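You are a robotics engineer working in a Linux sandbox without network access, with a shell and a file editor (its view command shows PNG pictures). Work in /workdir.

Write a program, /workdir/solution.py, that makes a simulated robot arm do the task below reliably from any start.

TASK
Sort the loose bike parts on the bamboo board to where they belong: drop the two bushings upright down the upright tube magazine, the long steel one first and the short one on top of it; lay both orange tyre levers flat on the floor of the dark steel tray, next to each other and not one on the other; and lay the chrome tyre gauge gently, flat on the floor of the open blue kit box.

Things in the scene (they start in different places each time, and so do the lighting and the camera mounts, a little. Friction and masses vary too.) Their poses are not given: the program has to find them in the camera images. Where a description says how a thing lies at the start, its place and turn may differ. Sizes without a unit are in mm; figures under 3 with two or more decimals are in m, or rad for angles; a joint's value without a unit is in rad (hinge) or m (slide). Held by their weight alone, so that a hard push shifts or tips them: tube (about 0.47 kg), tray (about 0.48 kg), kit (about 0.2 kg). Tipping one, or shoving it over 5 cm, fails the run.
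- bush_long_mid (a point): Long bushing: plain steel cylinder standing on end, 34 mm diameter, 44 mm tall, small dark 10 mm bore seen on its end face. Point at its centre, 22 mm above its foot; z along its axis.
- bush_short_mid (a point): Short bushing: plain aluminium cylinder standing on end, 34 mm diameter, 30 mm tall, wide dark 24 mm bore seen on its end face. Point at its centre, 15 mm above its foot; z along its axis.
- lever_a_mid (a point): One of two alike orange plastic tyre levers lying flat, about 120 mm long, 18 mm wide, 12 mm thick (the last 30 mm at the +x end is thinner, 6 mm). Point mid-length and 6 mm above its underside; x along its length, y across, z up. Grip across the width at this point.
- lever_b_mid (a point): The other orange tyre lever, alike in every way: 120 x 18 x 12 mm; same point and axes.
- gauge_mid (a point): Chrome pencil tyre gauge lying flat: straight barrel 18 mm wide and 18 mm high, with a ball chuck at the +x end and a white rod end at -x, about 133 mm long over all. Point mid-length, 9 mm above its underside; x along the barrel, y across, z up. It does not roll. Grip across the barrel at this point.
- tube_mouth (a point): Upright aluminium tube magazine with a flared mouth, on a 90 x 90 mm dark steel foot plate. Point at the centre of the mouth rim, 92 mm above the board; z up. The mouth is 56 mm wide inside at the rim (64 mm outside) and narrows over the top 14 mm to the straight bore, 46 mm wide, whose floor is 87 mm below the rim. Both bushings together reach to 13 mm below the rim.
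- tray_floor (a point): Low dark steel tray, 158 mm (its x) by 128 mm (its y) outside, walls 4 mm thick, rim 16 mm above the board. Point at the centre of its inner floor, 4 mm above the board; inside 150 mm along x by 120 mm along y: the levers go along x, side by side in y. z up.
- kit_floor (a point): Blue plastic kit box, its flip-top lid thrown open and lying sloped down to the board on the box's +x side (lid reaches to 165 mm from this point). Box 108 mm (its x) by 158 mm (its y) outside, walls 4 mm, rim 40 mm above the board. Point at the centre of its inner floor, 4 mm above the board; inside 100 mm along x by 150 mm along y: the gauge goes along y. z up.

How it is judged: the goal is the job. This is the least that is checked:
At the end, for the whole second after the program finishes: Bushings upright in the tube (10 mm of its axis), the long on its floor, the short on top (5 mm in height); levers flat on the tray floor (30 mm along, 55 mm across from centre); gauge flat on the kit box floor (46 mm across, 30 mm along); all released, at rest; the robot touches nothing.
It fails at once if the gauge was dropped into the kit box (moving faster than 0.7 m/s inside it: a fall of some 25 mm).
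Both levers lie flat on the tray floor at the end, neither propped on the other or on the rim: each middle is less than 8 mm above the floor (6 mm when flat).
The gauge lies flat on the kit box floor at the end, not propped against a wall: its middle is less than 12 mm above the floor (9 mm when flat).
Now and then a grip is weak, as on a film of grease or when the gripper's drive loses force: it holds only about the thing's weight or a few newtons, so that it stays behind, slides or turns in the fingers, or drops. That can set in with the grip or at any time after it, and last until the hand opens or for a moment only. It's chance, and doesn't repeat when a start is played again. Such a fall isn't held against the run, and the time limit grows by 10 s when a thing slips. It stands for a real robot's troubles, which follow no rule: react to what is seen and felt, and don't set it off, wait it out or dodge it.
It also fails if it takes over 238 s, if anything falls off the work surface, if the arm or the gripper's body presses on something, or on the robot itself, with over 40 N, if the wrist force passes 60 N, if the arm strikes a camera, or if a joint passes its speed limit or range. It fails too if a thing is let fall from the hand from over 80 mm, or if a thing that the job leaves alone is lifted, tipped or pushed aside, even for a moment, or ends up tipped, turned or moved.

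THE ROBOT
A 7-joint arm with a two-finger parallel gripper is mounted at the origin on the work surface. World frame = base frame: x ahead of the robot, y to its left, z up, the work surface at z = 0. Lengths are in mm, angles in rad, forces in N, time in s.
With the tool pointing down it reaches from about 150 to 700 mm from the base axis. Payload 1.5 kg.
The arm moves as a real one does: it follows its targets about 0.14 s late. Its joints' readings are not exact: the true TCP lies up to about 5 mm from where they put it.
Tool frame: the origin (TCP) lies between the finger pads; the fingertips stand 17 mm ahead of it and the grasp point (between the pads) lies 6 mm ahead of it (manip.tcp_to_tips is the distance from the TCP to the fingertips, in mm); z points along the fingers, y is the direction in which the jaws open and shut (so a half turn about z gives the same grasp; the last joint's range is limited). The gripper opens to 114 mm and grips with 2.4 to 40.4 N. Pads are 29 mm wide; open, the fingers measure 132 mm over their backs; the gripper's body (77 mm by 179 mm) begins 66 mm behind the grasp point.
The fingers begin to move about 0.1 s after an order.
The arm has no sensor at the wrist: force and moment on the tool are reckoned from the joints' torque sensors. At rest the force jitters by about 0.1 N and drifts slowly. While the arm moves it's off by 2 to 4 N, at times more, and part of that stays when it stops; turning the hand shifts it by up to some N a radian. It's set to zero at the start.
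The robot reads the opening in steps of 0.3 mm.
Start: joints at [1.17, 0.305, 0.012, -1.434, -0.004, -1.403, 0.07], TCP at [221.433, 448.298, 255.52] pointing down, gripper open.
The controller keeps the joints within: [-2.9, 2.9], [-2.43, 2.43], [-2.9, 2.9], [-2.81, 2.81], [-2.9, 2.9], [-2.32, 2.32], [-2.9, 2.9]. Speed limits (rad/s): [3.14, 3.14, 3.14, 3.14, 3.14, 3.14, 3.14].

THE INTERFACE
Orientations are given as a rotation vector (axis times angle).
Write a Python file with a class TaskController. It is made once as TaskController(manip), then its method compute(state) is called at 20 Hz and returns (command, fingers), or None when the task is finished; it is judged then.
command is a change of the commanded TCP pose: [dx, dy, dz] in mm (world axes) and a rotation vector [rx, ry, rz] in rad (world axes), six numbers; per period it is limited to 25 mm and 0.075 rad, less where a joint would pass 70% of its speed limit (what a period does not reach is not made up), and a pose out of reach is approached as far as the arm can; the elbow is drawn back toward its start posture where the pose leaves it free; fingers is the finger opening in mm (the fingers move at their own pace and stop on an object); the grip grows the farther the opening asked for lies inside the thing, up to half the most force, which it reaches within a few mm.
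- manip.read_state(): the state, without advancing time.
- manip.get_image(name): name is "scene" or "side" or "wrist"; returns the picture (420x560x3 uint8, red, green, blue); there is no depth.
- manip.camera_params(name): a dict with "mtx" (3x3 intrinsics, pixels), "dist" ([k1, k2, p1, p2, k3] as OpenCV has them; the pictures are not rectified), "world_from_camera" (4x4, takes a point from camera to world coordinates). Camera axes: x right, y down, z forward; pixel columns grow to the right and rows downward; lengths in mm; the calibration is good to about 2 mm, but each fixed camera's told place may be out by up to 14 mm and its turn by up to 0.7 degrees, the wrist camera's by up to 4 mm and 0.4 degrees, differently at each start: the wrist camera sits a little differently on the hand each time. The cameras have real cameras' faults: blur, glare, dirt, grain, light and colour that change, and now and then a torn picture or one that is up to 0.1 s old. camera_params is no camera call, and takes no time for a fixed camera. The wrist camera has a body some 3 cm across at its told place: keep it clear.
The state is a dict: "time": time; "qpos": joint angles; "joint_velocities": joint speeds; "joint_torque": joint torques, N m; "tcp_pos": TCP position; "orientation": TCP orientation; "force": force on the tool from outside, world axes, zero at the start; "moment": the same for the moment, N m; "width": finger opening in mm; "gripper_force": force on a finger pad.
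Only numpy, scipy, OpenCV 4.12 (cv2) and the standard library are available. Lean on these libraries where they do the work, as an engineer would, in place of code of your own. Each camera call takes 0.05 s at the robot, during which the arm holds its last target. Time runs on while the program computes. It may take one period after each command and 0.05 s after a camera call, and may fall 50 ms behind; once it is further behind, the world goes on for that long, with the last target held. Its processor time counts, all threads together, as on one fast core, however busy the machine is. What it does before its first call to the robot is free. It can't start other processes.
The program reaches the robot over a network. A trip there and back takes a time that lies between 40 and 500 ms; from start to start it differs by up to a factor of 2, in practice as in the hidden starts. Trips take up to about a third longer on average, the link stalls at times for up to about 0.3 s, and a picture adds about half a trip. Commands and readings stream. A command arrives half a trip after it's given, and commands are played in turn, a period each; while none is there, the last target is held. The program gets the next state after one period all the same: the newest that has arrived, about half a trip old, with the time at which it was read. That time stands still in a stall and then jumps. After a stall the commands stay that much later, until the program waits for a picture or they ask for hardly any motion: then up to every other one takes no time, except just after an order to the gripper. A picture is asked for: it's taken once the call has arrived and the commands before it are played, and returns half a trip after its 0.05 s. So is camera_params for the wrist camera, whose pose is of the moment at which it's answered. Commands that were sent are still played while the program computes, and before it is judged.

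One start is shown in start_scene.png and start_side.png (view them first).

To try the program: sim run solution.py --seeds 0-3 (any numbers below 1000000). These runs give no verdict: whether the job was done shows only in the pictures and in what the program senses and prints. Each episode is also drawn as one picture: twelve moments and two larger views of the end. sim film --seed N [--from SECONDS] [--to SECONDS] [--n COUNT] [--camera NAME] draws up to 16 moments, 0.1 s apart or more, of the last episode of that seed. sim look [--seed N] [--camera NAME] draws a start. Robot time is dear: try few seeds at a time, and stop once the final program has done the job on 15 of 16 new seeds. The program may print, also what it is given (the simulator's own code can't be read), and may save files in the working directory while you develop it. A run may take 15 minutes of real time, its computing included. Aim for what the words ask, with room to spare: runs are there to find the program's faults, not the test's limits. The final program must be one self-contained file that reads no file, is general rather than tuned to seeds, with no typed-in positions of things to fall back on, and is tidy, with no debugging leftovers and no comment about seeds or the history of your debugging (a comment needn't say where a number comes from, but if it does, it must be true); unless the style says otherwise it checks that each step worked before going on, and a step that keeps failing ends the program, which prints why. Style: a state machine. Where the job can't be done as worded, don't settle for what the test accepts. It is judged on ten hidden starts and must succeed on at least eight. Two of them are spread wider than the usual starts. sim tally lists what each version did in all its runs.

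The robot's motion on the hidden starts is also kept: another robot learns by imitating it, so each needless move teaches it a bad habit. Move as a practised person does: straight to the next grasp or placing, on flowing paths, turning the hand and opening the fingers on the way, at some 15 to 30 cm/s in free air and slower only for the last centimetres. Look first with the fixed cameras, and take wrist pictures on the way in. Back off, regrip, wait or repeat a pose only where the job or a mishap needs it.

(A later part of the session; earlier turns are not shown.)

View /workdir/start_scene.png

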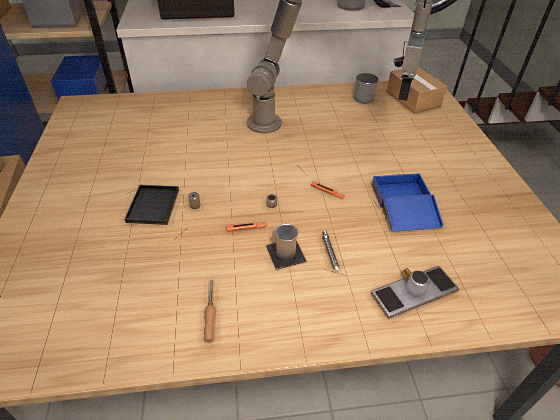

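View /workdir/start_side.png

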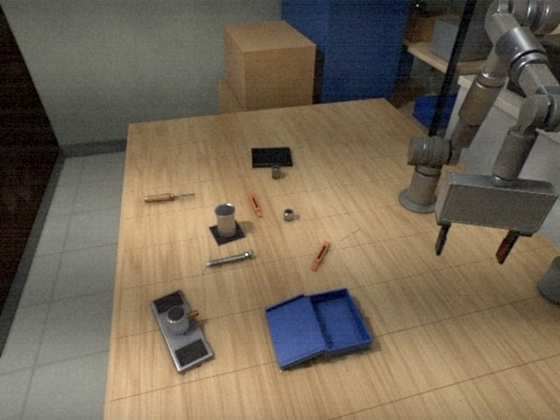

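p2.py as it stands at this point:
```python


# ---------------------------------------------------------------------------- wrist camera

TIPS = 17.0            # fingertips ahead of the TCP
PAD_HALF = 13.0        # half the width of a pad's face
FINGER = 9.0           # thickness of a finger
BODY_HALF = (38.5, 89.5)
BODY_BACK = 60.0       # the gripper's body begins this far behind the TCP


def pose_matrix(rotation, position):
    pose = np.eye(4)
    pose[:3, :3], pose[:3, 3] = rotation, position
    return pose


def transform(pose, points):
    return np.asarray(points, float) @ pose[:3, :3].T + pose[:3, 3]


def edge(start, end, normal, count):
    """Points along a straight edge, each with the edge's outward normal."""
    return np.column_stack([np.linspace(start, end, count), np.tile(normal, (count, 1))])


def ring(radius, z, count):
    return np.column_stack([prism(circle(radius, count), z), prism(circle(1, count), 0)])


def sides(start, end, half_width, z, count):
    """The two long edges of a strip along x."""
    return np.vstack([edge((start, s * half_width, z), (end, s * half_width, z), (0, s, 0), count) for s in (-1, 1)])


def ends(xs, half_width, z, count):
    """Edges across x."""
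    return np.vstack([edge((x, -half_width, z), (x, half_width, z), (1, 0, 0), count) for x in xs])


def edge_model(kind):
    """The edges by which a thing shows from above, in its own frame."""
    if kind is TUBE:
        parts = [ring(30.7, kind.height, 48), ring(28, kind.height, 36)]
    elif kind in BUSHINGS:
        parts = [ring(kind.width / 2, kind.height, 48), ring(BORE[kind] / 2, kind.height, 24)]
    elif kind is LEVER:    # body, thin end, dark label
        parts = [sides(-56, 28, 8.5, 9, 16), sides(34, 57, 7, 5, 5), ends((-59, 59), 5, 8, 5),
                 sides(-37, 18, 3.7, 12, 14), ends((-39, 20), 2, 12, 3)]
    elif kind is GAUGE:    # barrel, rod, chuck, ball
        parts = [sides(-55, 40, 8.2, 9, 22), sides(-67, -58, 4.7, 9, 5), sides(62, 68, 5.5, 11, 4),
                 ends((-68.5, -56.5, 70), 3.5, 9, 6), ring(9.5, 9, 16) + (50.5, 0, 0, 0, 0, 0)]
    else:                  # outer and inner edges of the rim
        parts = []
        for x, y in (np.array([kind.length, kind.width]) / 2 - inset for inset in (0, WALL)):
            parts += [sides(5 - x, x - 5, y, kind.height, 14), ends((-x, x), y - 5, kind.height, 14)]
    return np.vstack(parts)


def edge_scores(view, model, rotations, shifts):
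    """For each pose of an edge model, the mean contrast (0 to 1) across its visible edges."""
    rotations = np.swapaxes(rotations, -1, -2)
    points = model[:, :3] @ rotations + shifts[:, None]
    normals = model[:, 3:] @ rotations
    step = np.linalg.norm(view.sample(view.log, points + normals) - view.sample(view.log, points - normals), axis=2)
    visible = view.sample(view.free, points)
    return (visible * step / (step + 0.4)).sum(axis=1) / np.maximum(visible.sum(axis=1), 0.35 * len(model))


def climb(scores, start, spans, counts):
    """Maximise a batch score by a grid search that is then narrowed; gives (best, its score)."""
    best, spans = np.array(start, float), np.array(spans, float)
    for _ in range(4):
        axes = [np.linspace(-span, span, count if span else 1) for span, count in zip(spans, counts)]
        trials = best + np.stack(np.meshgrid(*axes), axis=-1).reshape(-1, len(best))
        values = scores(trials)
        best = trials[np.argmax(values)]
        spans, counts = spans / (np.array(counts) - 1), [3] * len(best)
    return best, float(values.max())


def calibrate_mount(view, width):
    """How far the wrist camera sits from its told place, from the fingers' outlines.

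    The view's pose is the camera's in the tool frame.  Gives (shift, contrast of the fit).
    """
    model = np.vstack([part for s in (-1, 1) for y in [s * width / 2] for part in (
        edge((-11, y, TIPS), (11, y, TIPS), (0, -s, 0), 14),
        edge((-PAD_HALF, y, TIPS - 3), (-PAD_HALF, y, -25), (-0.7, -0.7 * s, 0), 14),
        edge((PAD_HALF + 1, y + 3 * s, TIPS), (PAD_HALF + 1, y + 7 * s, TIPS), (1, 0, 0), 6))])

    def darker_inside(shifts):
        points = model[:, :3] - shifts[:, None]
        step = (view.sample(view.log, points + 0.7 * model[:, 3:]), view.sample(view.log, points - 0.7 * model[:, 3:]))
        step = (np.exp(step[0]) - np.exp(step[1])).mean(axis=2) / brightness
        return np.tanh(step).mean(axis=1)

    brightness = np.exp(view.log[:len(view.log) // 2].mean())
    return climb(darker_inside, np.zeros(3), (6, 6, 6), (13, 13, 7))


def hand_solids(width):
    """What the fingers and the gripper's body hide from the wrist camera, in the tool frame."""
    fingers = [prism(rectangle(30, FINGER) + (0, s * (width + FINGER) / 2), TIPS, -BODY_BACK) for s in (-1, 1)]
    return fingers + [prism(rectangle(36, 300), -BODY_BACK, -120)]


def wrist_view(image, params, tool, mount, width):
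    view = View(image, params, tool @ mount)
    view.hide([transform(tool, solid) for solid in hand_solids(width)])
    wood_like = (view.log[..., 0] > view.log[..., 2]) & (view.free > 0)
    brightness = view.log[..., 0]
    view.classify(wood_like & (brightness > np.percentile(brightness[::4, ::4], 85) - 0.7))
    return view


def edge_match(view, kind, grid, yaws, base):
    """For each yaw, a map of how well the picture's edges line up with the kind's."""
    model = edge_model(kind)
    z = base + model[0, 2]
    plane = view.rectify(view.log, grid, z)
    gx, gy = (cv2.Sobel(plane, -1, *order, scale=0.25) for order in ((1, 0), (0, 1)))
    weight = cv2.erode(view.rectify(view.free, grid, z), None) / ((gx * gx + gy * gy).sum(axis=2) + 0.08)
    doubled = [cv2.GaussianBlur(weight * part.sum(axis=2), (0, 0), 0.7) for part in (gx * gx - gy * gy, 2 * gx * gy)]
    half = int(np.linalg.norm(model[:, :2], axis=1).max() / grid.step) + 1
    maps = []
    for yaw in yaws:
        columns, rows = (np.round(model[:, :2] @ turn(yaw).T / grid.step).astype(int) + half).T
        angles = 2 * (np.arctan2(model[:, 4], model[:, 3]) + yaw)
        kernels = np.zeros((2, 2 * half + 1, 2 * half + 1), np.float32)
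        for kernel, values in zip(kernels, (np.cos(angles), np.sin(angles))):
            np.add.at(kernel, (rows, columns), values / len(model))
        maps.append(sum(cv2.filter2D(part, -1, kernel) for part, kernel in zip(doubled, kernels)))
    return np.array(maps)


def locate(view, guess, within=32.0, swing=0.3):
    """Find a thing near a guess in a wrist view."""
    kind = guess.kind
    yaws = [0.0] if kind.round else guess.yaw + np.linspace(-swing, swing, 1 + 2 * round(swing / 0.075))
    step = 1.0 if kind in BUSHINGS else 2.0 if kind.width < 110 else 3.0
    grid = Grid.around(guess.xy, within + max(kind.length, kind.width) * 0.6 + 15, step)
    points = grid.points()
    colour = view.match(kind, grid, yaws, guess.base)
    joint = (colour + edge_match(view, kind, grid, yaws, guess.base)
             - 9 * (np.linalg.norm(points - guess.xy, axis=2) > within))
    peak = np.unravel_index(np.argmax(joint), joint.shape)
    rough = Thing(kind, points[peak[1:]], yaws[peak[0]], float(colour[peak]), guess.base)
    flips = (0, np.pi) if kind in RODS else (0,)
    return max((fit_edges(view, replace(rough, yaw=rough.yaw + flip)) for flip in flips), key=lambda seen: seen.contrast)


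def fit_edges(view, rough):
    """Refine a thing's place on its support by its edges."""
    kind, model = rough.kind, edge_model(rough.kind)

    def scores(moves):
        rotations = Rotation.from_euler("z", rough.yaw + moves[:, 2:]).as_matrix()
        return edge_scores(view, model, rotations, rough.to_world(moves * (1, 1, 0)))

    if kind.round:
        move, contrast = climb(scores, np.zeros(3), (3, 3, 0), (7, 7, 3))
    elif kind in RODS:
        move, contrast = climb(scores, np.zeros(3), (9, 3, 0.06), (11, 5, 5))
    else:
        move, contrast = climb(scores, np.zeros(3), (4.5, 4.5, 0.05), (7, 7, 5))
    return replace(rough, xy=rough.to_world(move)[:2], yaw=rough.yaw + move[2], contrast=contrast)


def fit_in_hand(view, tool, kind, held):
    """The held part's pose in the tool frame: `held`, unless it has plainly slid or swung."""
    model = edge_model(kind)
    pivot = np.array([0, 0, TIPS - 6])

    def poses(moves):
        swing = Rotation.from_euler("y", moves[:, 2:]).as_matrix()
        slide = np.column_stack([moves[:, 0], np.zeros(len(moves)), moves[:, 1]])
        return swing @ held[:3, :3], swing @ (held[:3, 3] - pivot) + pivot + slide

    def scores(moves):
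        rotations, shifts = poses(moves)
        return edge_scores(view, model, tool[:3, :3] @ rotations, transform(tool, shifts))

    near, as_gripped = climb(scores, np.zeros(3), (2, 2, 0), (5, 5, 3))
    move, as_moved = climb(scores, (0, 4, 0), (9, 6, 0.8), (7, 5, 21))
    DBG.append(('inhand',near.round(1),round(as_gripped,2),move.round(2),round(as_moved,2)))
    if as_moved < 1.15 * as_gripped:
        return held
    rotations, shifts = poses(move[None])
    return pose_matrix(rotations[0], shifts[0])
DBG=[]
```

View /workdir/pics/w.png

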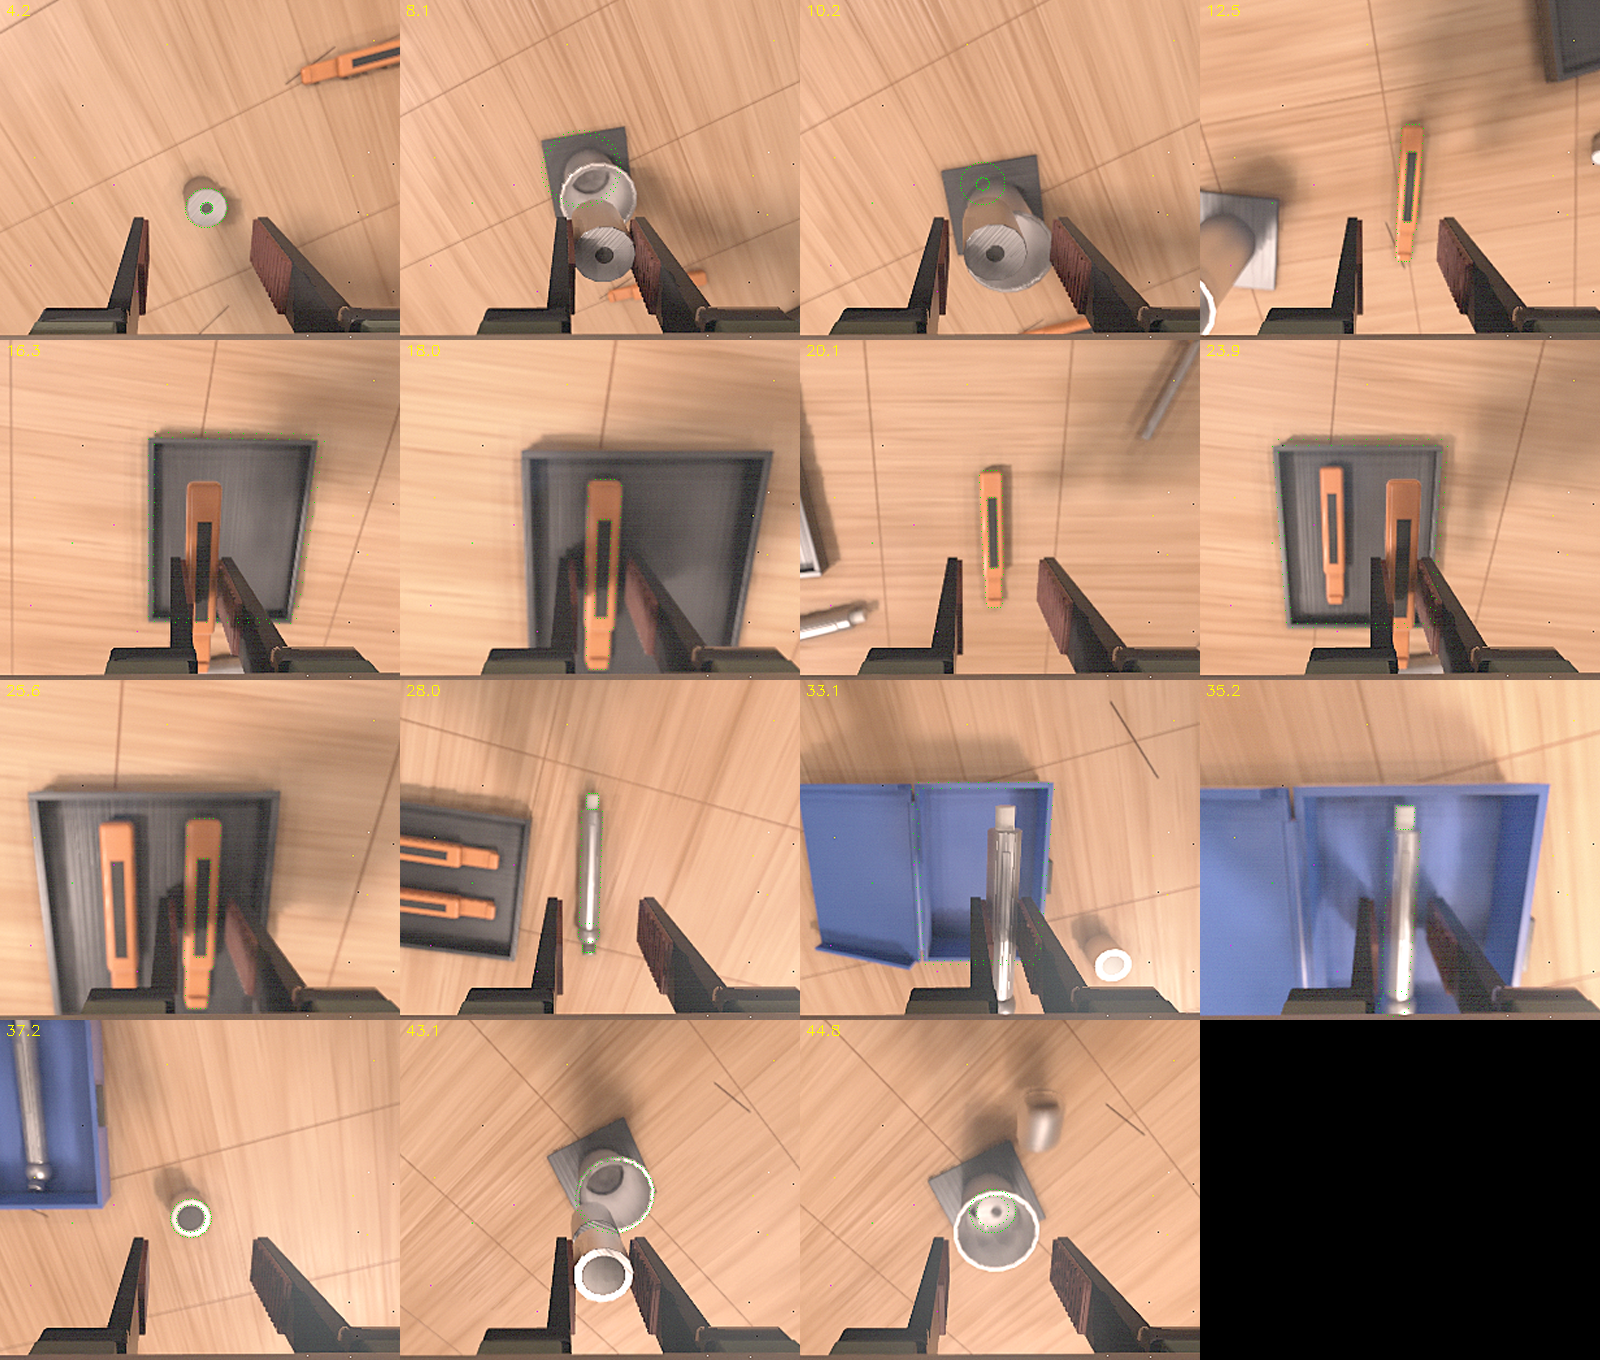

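```bash
cd /workdir; python3 - <<'E'
s=open('p2.py').read()
s=s.replace("step = 1.0 if kind in BUSHINGS else","step = 1.0 if kind.round else")
s=s.replace("joint = (colour + edge_match(view, kind, grid, yaws, guess.base)","joint = ((0.15 if kind is TUBE else 1) * colour + edge_match(view, kind, grid, yaws, guess.base)")
s=s.replace("    peak = np.unravel_index(np.argmax(joint), joint.shape)\n","    peak = np.unravel_index(np.argmax(joint), joint.shape)\n    DBG.append(('pk',round(float(joint[peak]),2),round(float(joint[:,np.linalg.norm(points-points[peak[1:]],axis=2)>7].max()),2)))\n")
open('p2.py','w').write(s)
E
cat > t4.py <<'E'
import pickle,time,sys
exec(open('p1.py').read()+open('p2.py').read()+open('p3.py').read())
np.set_printoptions(legacy='1.25',precision=1,suppress=True,linewidth=200)
K={k.name:k for k in globals().copy().values() if isinstance(k,Kind)}
def load(s): return pickle.load(open(f'data/r_{s}.pkl','rb'))
def mk(p): return wrist_view(p['image'],p['params'],p['tool'],p['mount'],p['width'])
if len(sys.argv)>1 and sys.argv[0]=='t4.py':
  for s in sys.argv[1:]:
    for p in load(s)['pics']:
        n,xy,yaw,base=p['found'][0][:4]
        if n=='tube':
            v=mk(p); v.hide([transform(p['tool'],prism(circle(17),0,40))],4); f=locate(v,Thing(TUBE,xy),45); print(s,p['t'],f.xy-xy,f.score,f.contrast,DBG[-1])
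E
python3 t4.py 0; python3 - <<'E'
import pickle,numpy as np
L=pickle.load(open('/workdir/data/r_0.pkl','rb'))['log']
for st,p,f in L:
    if 12.4<st['time']<15.2 or 5.3<st['time']<6.9: print('%.2f cz %.1f z %.1f f %.0f w %.1f gf %.1f'%(st['time'],p[2],st['tcp_pos'][2],f,st['width'],st['gripper_force']),st['force'].round(1))
E
```

```text
0 8.0667 [ 5.5 -4.5] 0.20399272441864014 0.6549282073974609 ('pk', 0.44, 0.28)
0 43.0917 [  3.4 -30.4] 0.523546576499939 0.5627564787864685 ('pk', 0.49, 0.29)
5.32 cz 44.2 z 77.5 f 56 w 56.1 gf 0.0 [-0.5  0.5 -0.1]
5.38 cz 42.3 z 69.3 f 56 w 56.1 gf 0.0 [-0.9  1.2  0.9]
5.42 cz 41.1 z 62.7 f 56 w 56.1 gf 0.0 [-0.2 -0.9  0.8]
5.47 cz 40.4 z 56.7 f 56 w 56.1 gf 0.0 [-0.7 -0.   0.7]
5.53 cz 40.1 z 51.7 f 56 w 56.1 gf 0.0 [-0.3 -0.7  0.3]
5.58 cz 40.0 z 47.7 f 56 w 56.1 gf 0.0 [-0.2 -0.1 -0.1]
5.62 cz 40.0 z 44.7 f 0 w 56.1 gf 0.0 [-0.8  0.2  0.1]
5.67 cz 40.0 z 42.6 f 0 w 56.1 gf 0.0 [-0.3 -0.3  0.4]
5.72 cz 40.0 z 41.1 f 0 w 56.1 gf 0.0 [-0.1 -0.7  0.5]
5.77 cz 40.0 z 40.3 f 0 w 56.1 gf 0.0 [-0.4 -0.4  0.3]
5.83 cz 40.0 z 39.7 f 0 w 56.1 gf 0.0 [-0.4 -0.3  0.2]
5.88 cz 40.0 z 39.5 f 0 w 55.3 gf 0.0 [-0.2 -0.4  0.4]
5.92 cz 40.0 z 39.3 f 0 w 51.4 gf 0.0 [-0.  -0.4  0.3]
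5.97 cz 40.0 z 39.3 f 0 w 46.4 gf 0.0 [-0.2 -0.5  0.4]
6.03 cz 40.0 z 39.2 f 0 w 41.1 gf 0.0 [-0.1 -0.4  0.3]
6.08 cz 40.0 z 39.1 f 0 w 35.4 gf 0.0 [-0.2 -0.5  0.3]
6.12 cz 40.0 z 39.1 f 0 w 33.5 gf 20.2 [-0.1 -0.3  0.7]
6.17 cz 40.1 z 39.1 f 0 w 33.5 gf 20.2 [-0.1 -0.3  1.1]
6.22 cz 40.8 z 39.1 f 0 w 33.5 gf 20.2 [-0.2 -0.4  1.3]
6.27 cz 42.5 z 39.1 f 0 w 33.5 gf 20.2 [-0.1 -0.6  1.9]
6.33 cz 45.9 z 39.1 f 0 w 33.5 gf 20.2 [-0.4 -0.6  2.9]
6.38 cz 51.2 z 39.1 f 0 w 33.5 gf 20.2 [-0.3 -0.3  3.5]
6.42 cz 58.4 z 39.1 f 0 w 33.5 gf 20.2 [-0.6 -0.6  4. ]
6.47 cz 66.9 z 39.1 f 0 w 33.5 gf 20.2 [-0.7 -0.1  4.8]
6.53 cz 76.0 z 39.1 f 0 w 33.5 gf 20.2 [-0.  -0.4  0. ]
6.57 cz 85.1 z 39.6 f 0 w 33.5 gf 20.2 [-0.1 -0.  -2.5]
6.62 cz 94.1 z 42.6 f 0 w 33.5 gf 20.2 [-0.3  0.6 -3.3]
6.67 cz 102.8 z 47.4 f 0 w 33.5 gf 20.2 [-1.2  0.7 -3.5]
6.72 cz 111.3 z 54.0 f 0 w 33.5 gf 20.2 [-0.4  0.7 -4.5]
6.78 cz 119.9 z 62.0 f 0 w 33.5 gf 20.2 [-1.6  0.5 -3.9]
6.83 cz 128.3 z 70.5 f 0 w 33.5 gf 20.2 [-1.8 -0.1 -3.8]
6.88 cz 136.8 z 79.2 f 0 w 33.5 gf 20.2 [-2.3  0.3 -3.7]
12.41 cz 97.0 z 116.9 f 44 w 44.0 gf 0.0 [ 3.6 -5.  -0.5]
12.46 cz 97.0 z 110.9 f 44 w 44.0 gf 0.0 [ 4.4 -4.9 -0.3]
12.51 cz 97.0 z 106.7 f 44 w 44.0 gf 0.0 [ 6.  -4.5  0.4]
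12.92 cz 96.8 z 97.1 f 40 w 44.0 gf 0.0 [ 6.  -5.   0.8]
12.97 cz 96.0 z 96.8 f 40 w 44.0 gf 0.0 [ 6.3 -5.   0.8]
13.03 cz 93.9 z 96.6 f 40 w 44.0 gf 0.0 [ 6.2 -5.2  0.8]
13.07 cz 90.4 z 96.4 f 40 w 44.0 gf 0.0 [ 6.5 -5.   0.7]
13.12 cz 85.2 z 96.3 f 40 w 44.0 gf 0.0 [ 6.4 -5.1  1.1]
13.18 cz 78.9 z 96.0 f 40 w 43.2 gf 0.0 [ 6.2 -4.9  1.1]
13.22 cz 71.9 z 95.6 f 40 w 41.4 gf 0.0 [ 6.3 -5.1  1.1]
13.28 cz 64.8 z 94.3 f 40 w 40.3 gf 0.0 [ 6.  -5.7  0.8]
13.32 cz 57.5 z 92.4 f 40 w 40.1 gf 0.0 [ 5.  -5.9  1.6]
13.38 cz 50.4 z 88.9 f 40 w 40.1 gf 0.0 [ 5.1 -5.2  1.5]
13.43 cz 43.4 z 84.1 f 40 w 40.1 gf 0.0 [ 4.1 -4.5  1.5]
13.47 cz 37.1 z 78.2 f 40 w 40.1 gf 0.0 [ 3.6 -4.5  1.1]
13.53 cz 31.6 z 71.6 f 40 w 40.1 gf 0.0 [ 3.9 -4.1  1.6]
13.57 cz 27.3 z 64.7 f 40 w 40.1 gf 0.0 [ 4.6 -5.4  0.8]
13.62 cz 24.0 z 57.7 f 40 w 40.1 gf 0.0 [ 5.1 -6.4  0.4]
13.68 cz 21.7 z 50.6 f 40 w 40.1 gf 0.0 [ 4.6 -5.9  0.4]
13.72 cz 20.1 z 43.9 f 40 w 40.1 gf 0.0 [ 5.3 -5.6 -0.1]
13.78 cz 19.2 z 37.7 f 40 w 40.1 gf 0.0 [ 5.9 -6.1  0.3]
13.82 cz 18.7 z 32.3 f 40 w 40.1 gf 0.0 [ 5.3 -5.8  0.2]
13.88 cz 18.5 z 27.8 f 40 w 40.1 gf 0.0 [ 4.9 -4.8  1.1]
13.93 cz 18.5 z 24.4 f 40 w 40.1 gf 0.0 [ 4.5 -5.5  1.1]
13.97 cz 18.5 z 21.9 f 0 w 40.1 gf 0.0 [ 3.6 -5.2  1.5]
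14.03 cz 18.5 z 20.2 f 0 w 40.1 gf 0.0 [ 4.3 -5.   0.8]
14.07 cz 18.5 z 19.1 f 0 w 40.1 gf 0.0 [ 4.2 -5.   0.8]
14.12 cz 18.5 z 18.5 f 0 w 40.1 gf 0.0 [ 4.  -4.9  1. ]
14.18 cz 18.5 z 18.1 f 0 w 40.1 gf 0.0 [ 4.  -4.9  1.3]
14.22 cz 18.5 z 17.8 f 0 w 39.3 gf 0.0 [ 4.  -4.7  1.3]
14.28 cz 18.5 z 17.6 f 0 w 35.4 gf 0.0 [ 4.  -5.   1.3]
14.32 cz 18.5 z 17.3 f 0 w 30.4 gf 0.0 [ 4.2 -4.9  1.1]
14.38 cz 18.5 z 17.0 f 0 w 24.9 gf 0.0 [ 4.  -5.   1.4]
14.43 cz 18.5 z 16.8 f 0 w 19.4 gf 0.0 [ 4.2 -5.2  1.1]
14.47 cz 18.5 z 16.7 f 0 w 17.8 gf 20.1 [ 4.1 -5.3  2.3]
14.53 cz 18.6 z 16.7 f 0 w 17.8 gf 20.1 [ 3.5 -5.4  4.1]
14.57 cz 19.3 z 16.7 f 0 w 17.8 gf 20.1 [ 3.5 -5.6  5.4]
14.62 cz 21.0 z 16.7 f 0 w 17.8 gf 20.1 [ 3.2 -6.   6.6]
14.68 cz 24.4 z 15.6 f 0 w 18.1 gf 6.2 [ 4.6 -5.2  0.5]
14.72 cz 29.7 z 15.4 f 0 w 18.1 gf 4.7 [ 4.2 -5.1  1. ]
14.78 cz 36.9 z 15.1 f 0 w 18.1 gf 4.5 [ 4.5 -5.   0.8]
14.82 cz 45.5 z 15.2 f 0 w 18.1 gf 4.5 [ 4.5 -5.  -0. ]
14.88 cz 54.9 z 16.1 f 0 w 18.1 gf 4.5 [ 4.8 -5.2 -0.8]
14.93 cz 64.5 z 18.0 f 0 w 18.1 gf 4.5 [ 5.  -5.2 -2.2]
14.97 cz 74.2 z 21.2 f 0 w 18.1 gf 4.5 [ 5.1 -4.7 -3. ]
15.03 cz 83.1 z 26.2 f 0 w 18.1 gf 4.5 [ 4.7 -4.9 -3.1]
15.07 cz 90.8 z 33.3 f 0 w 18.1 gf 4.5 [ 3.4 -6.7 -2.2]
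15.12 cz 96.5 z 41.8 f 0 w 18.1 gf 4.5 [ 3.2 -5.6 -2. ]
15.18 cz 100.2 z 51.2 f 0 w 18.1 gf 4.5 [ 3.7 -6.3 -1.8]
```

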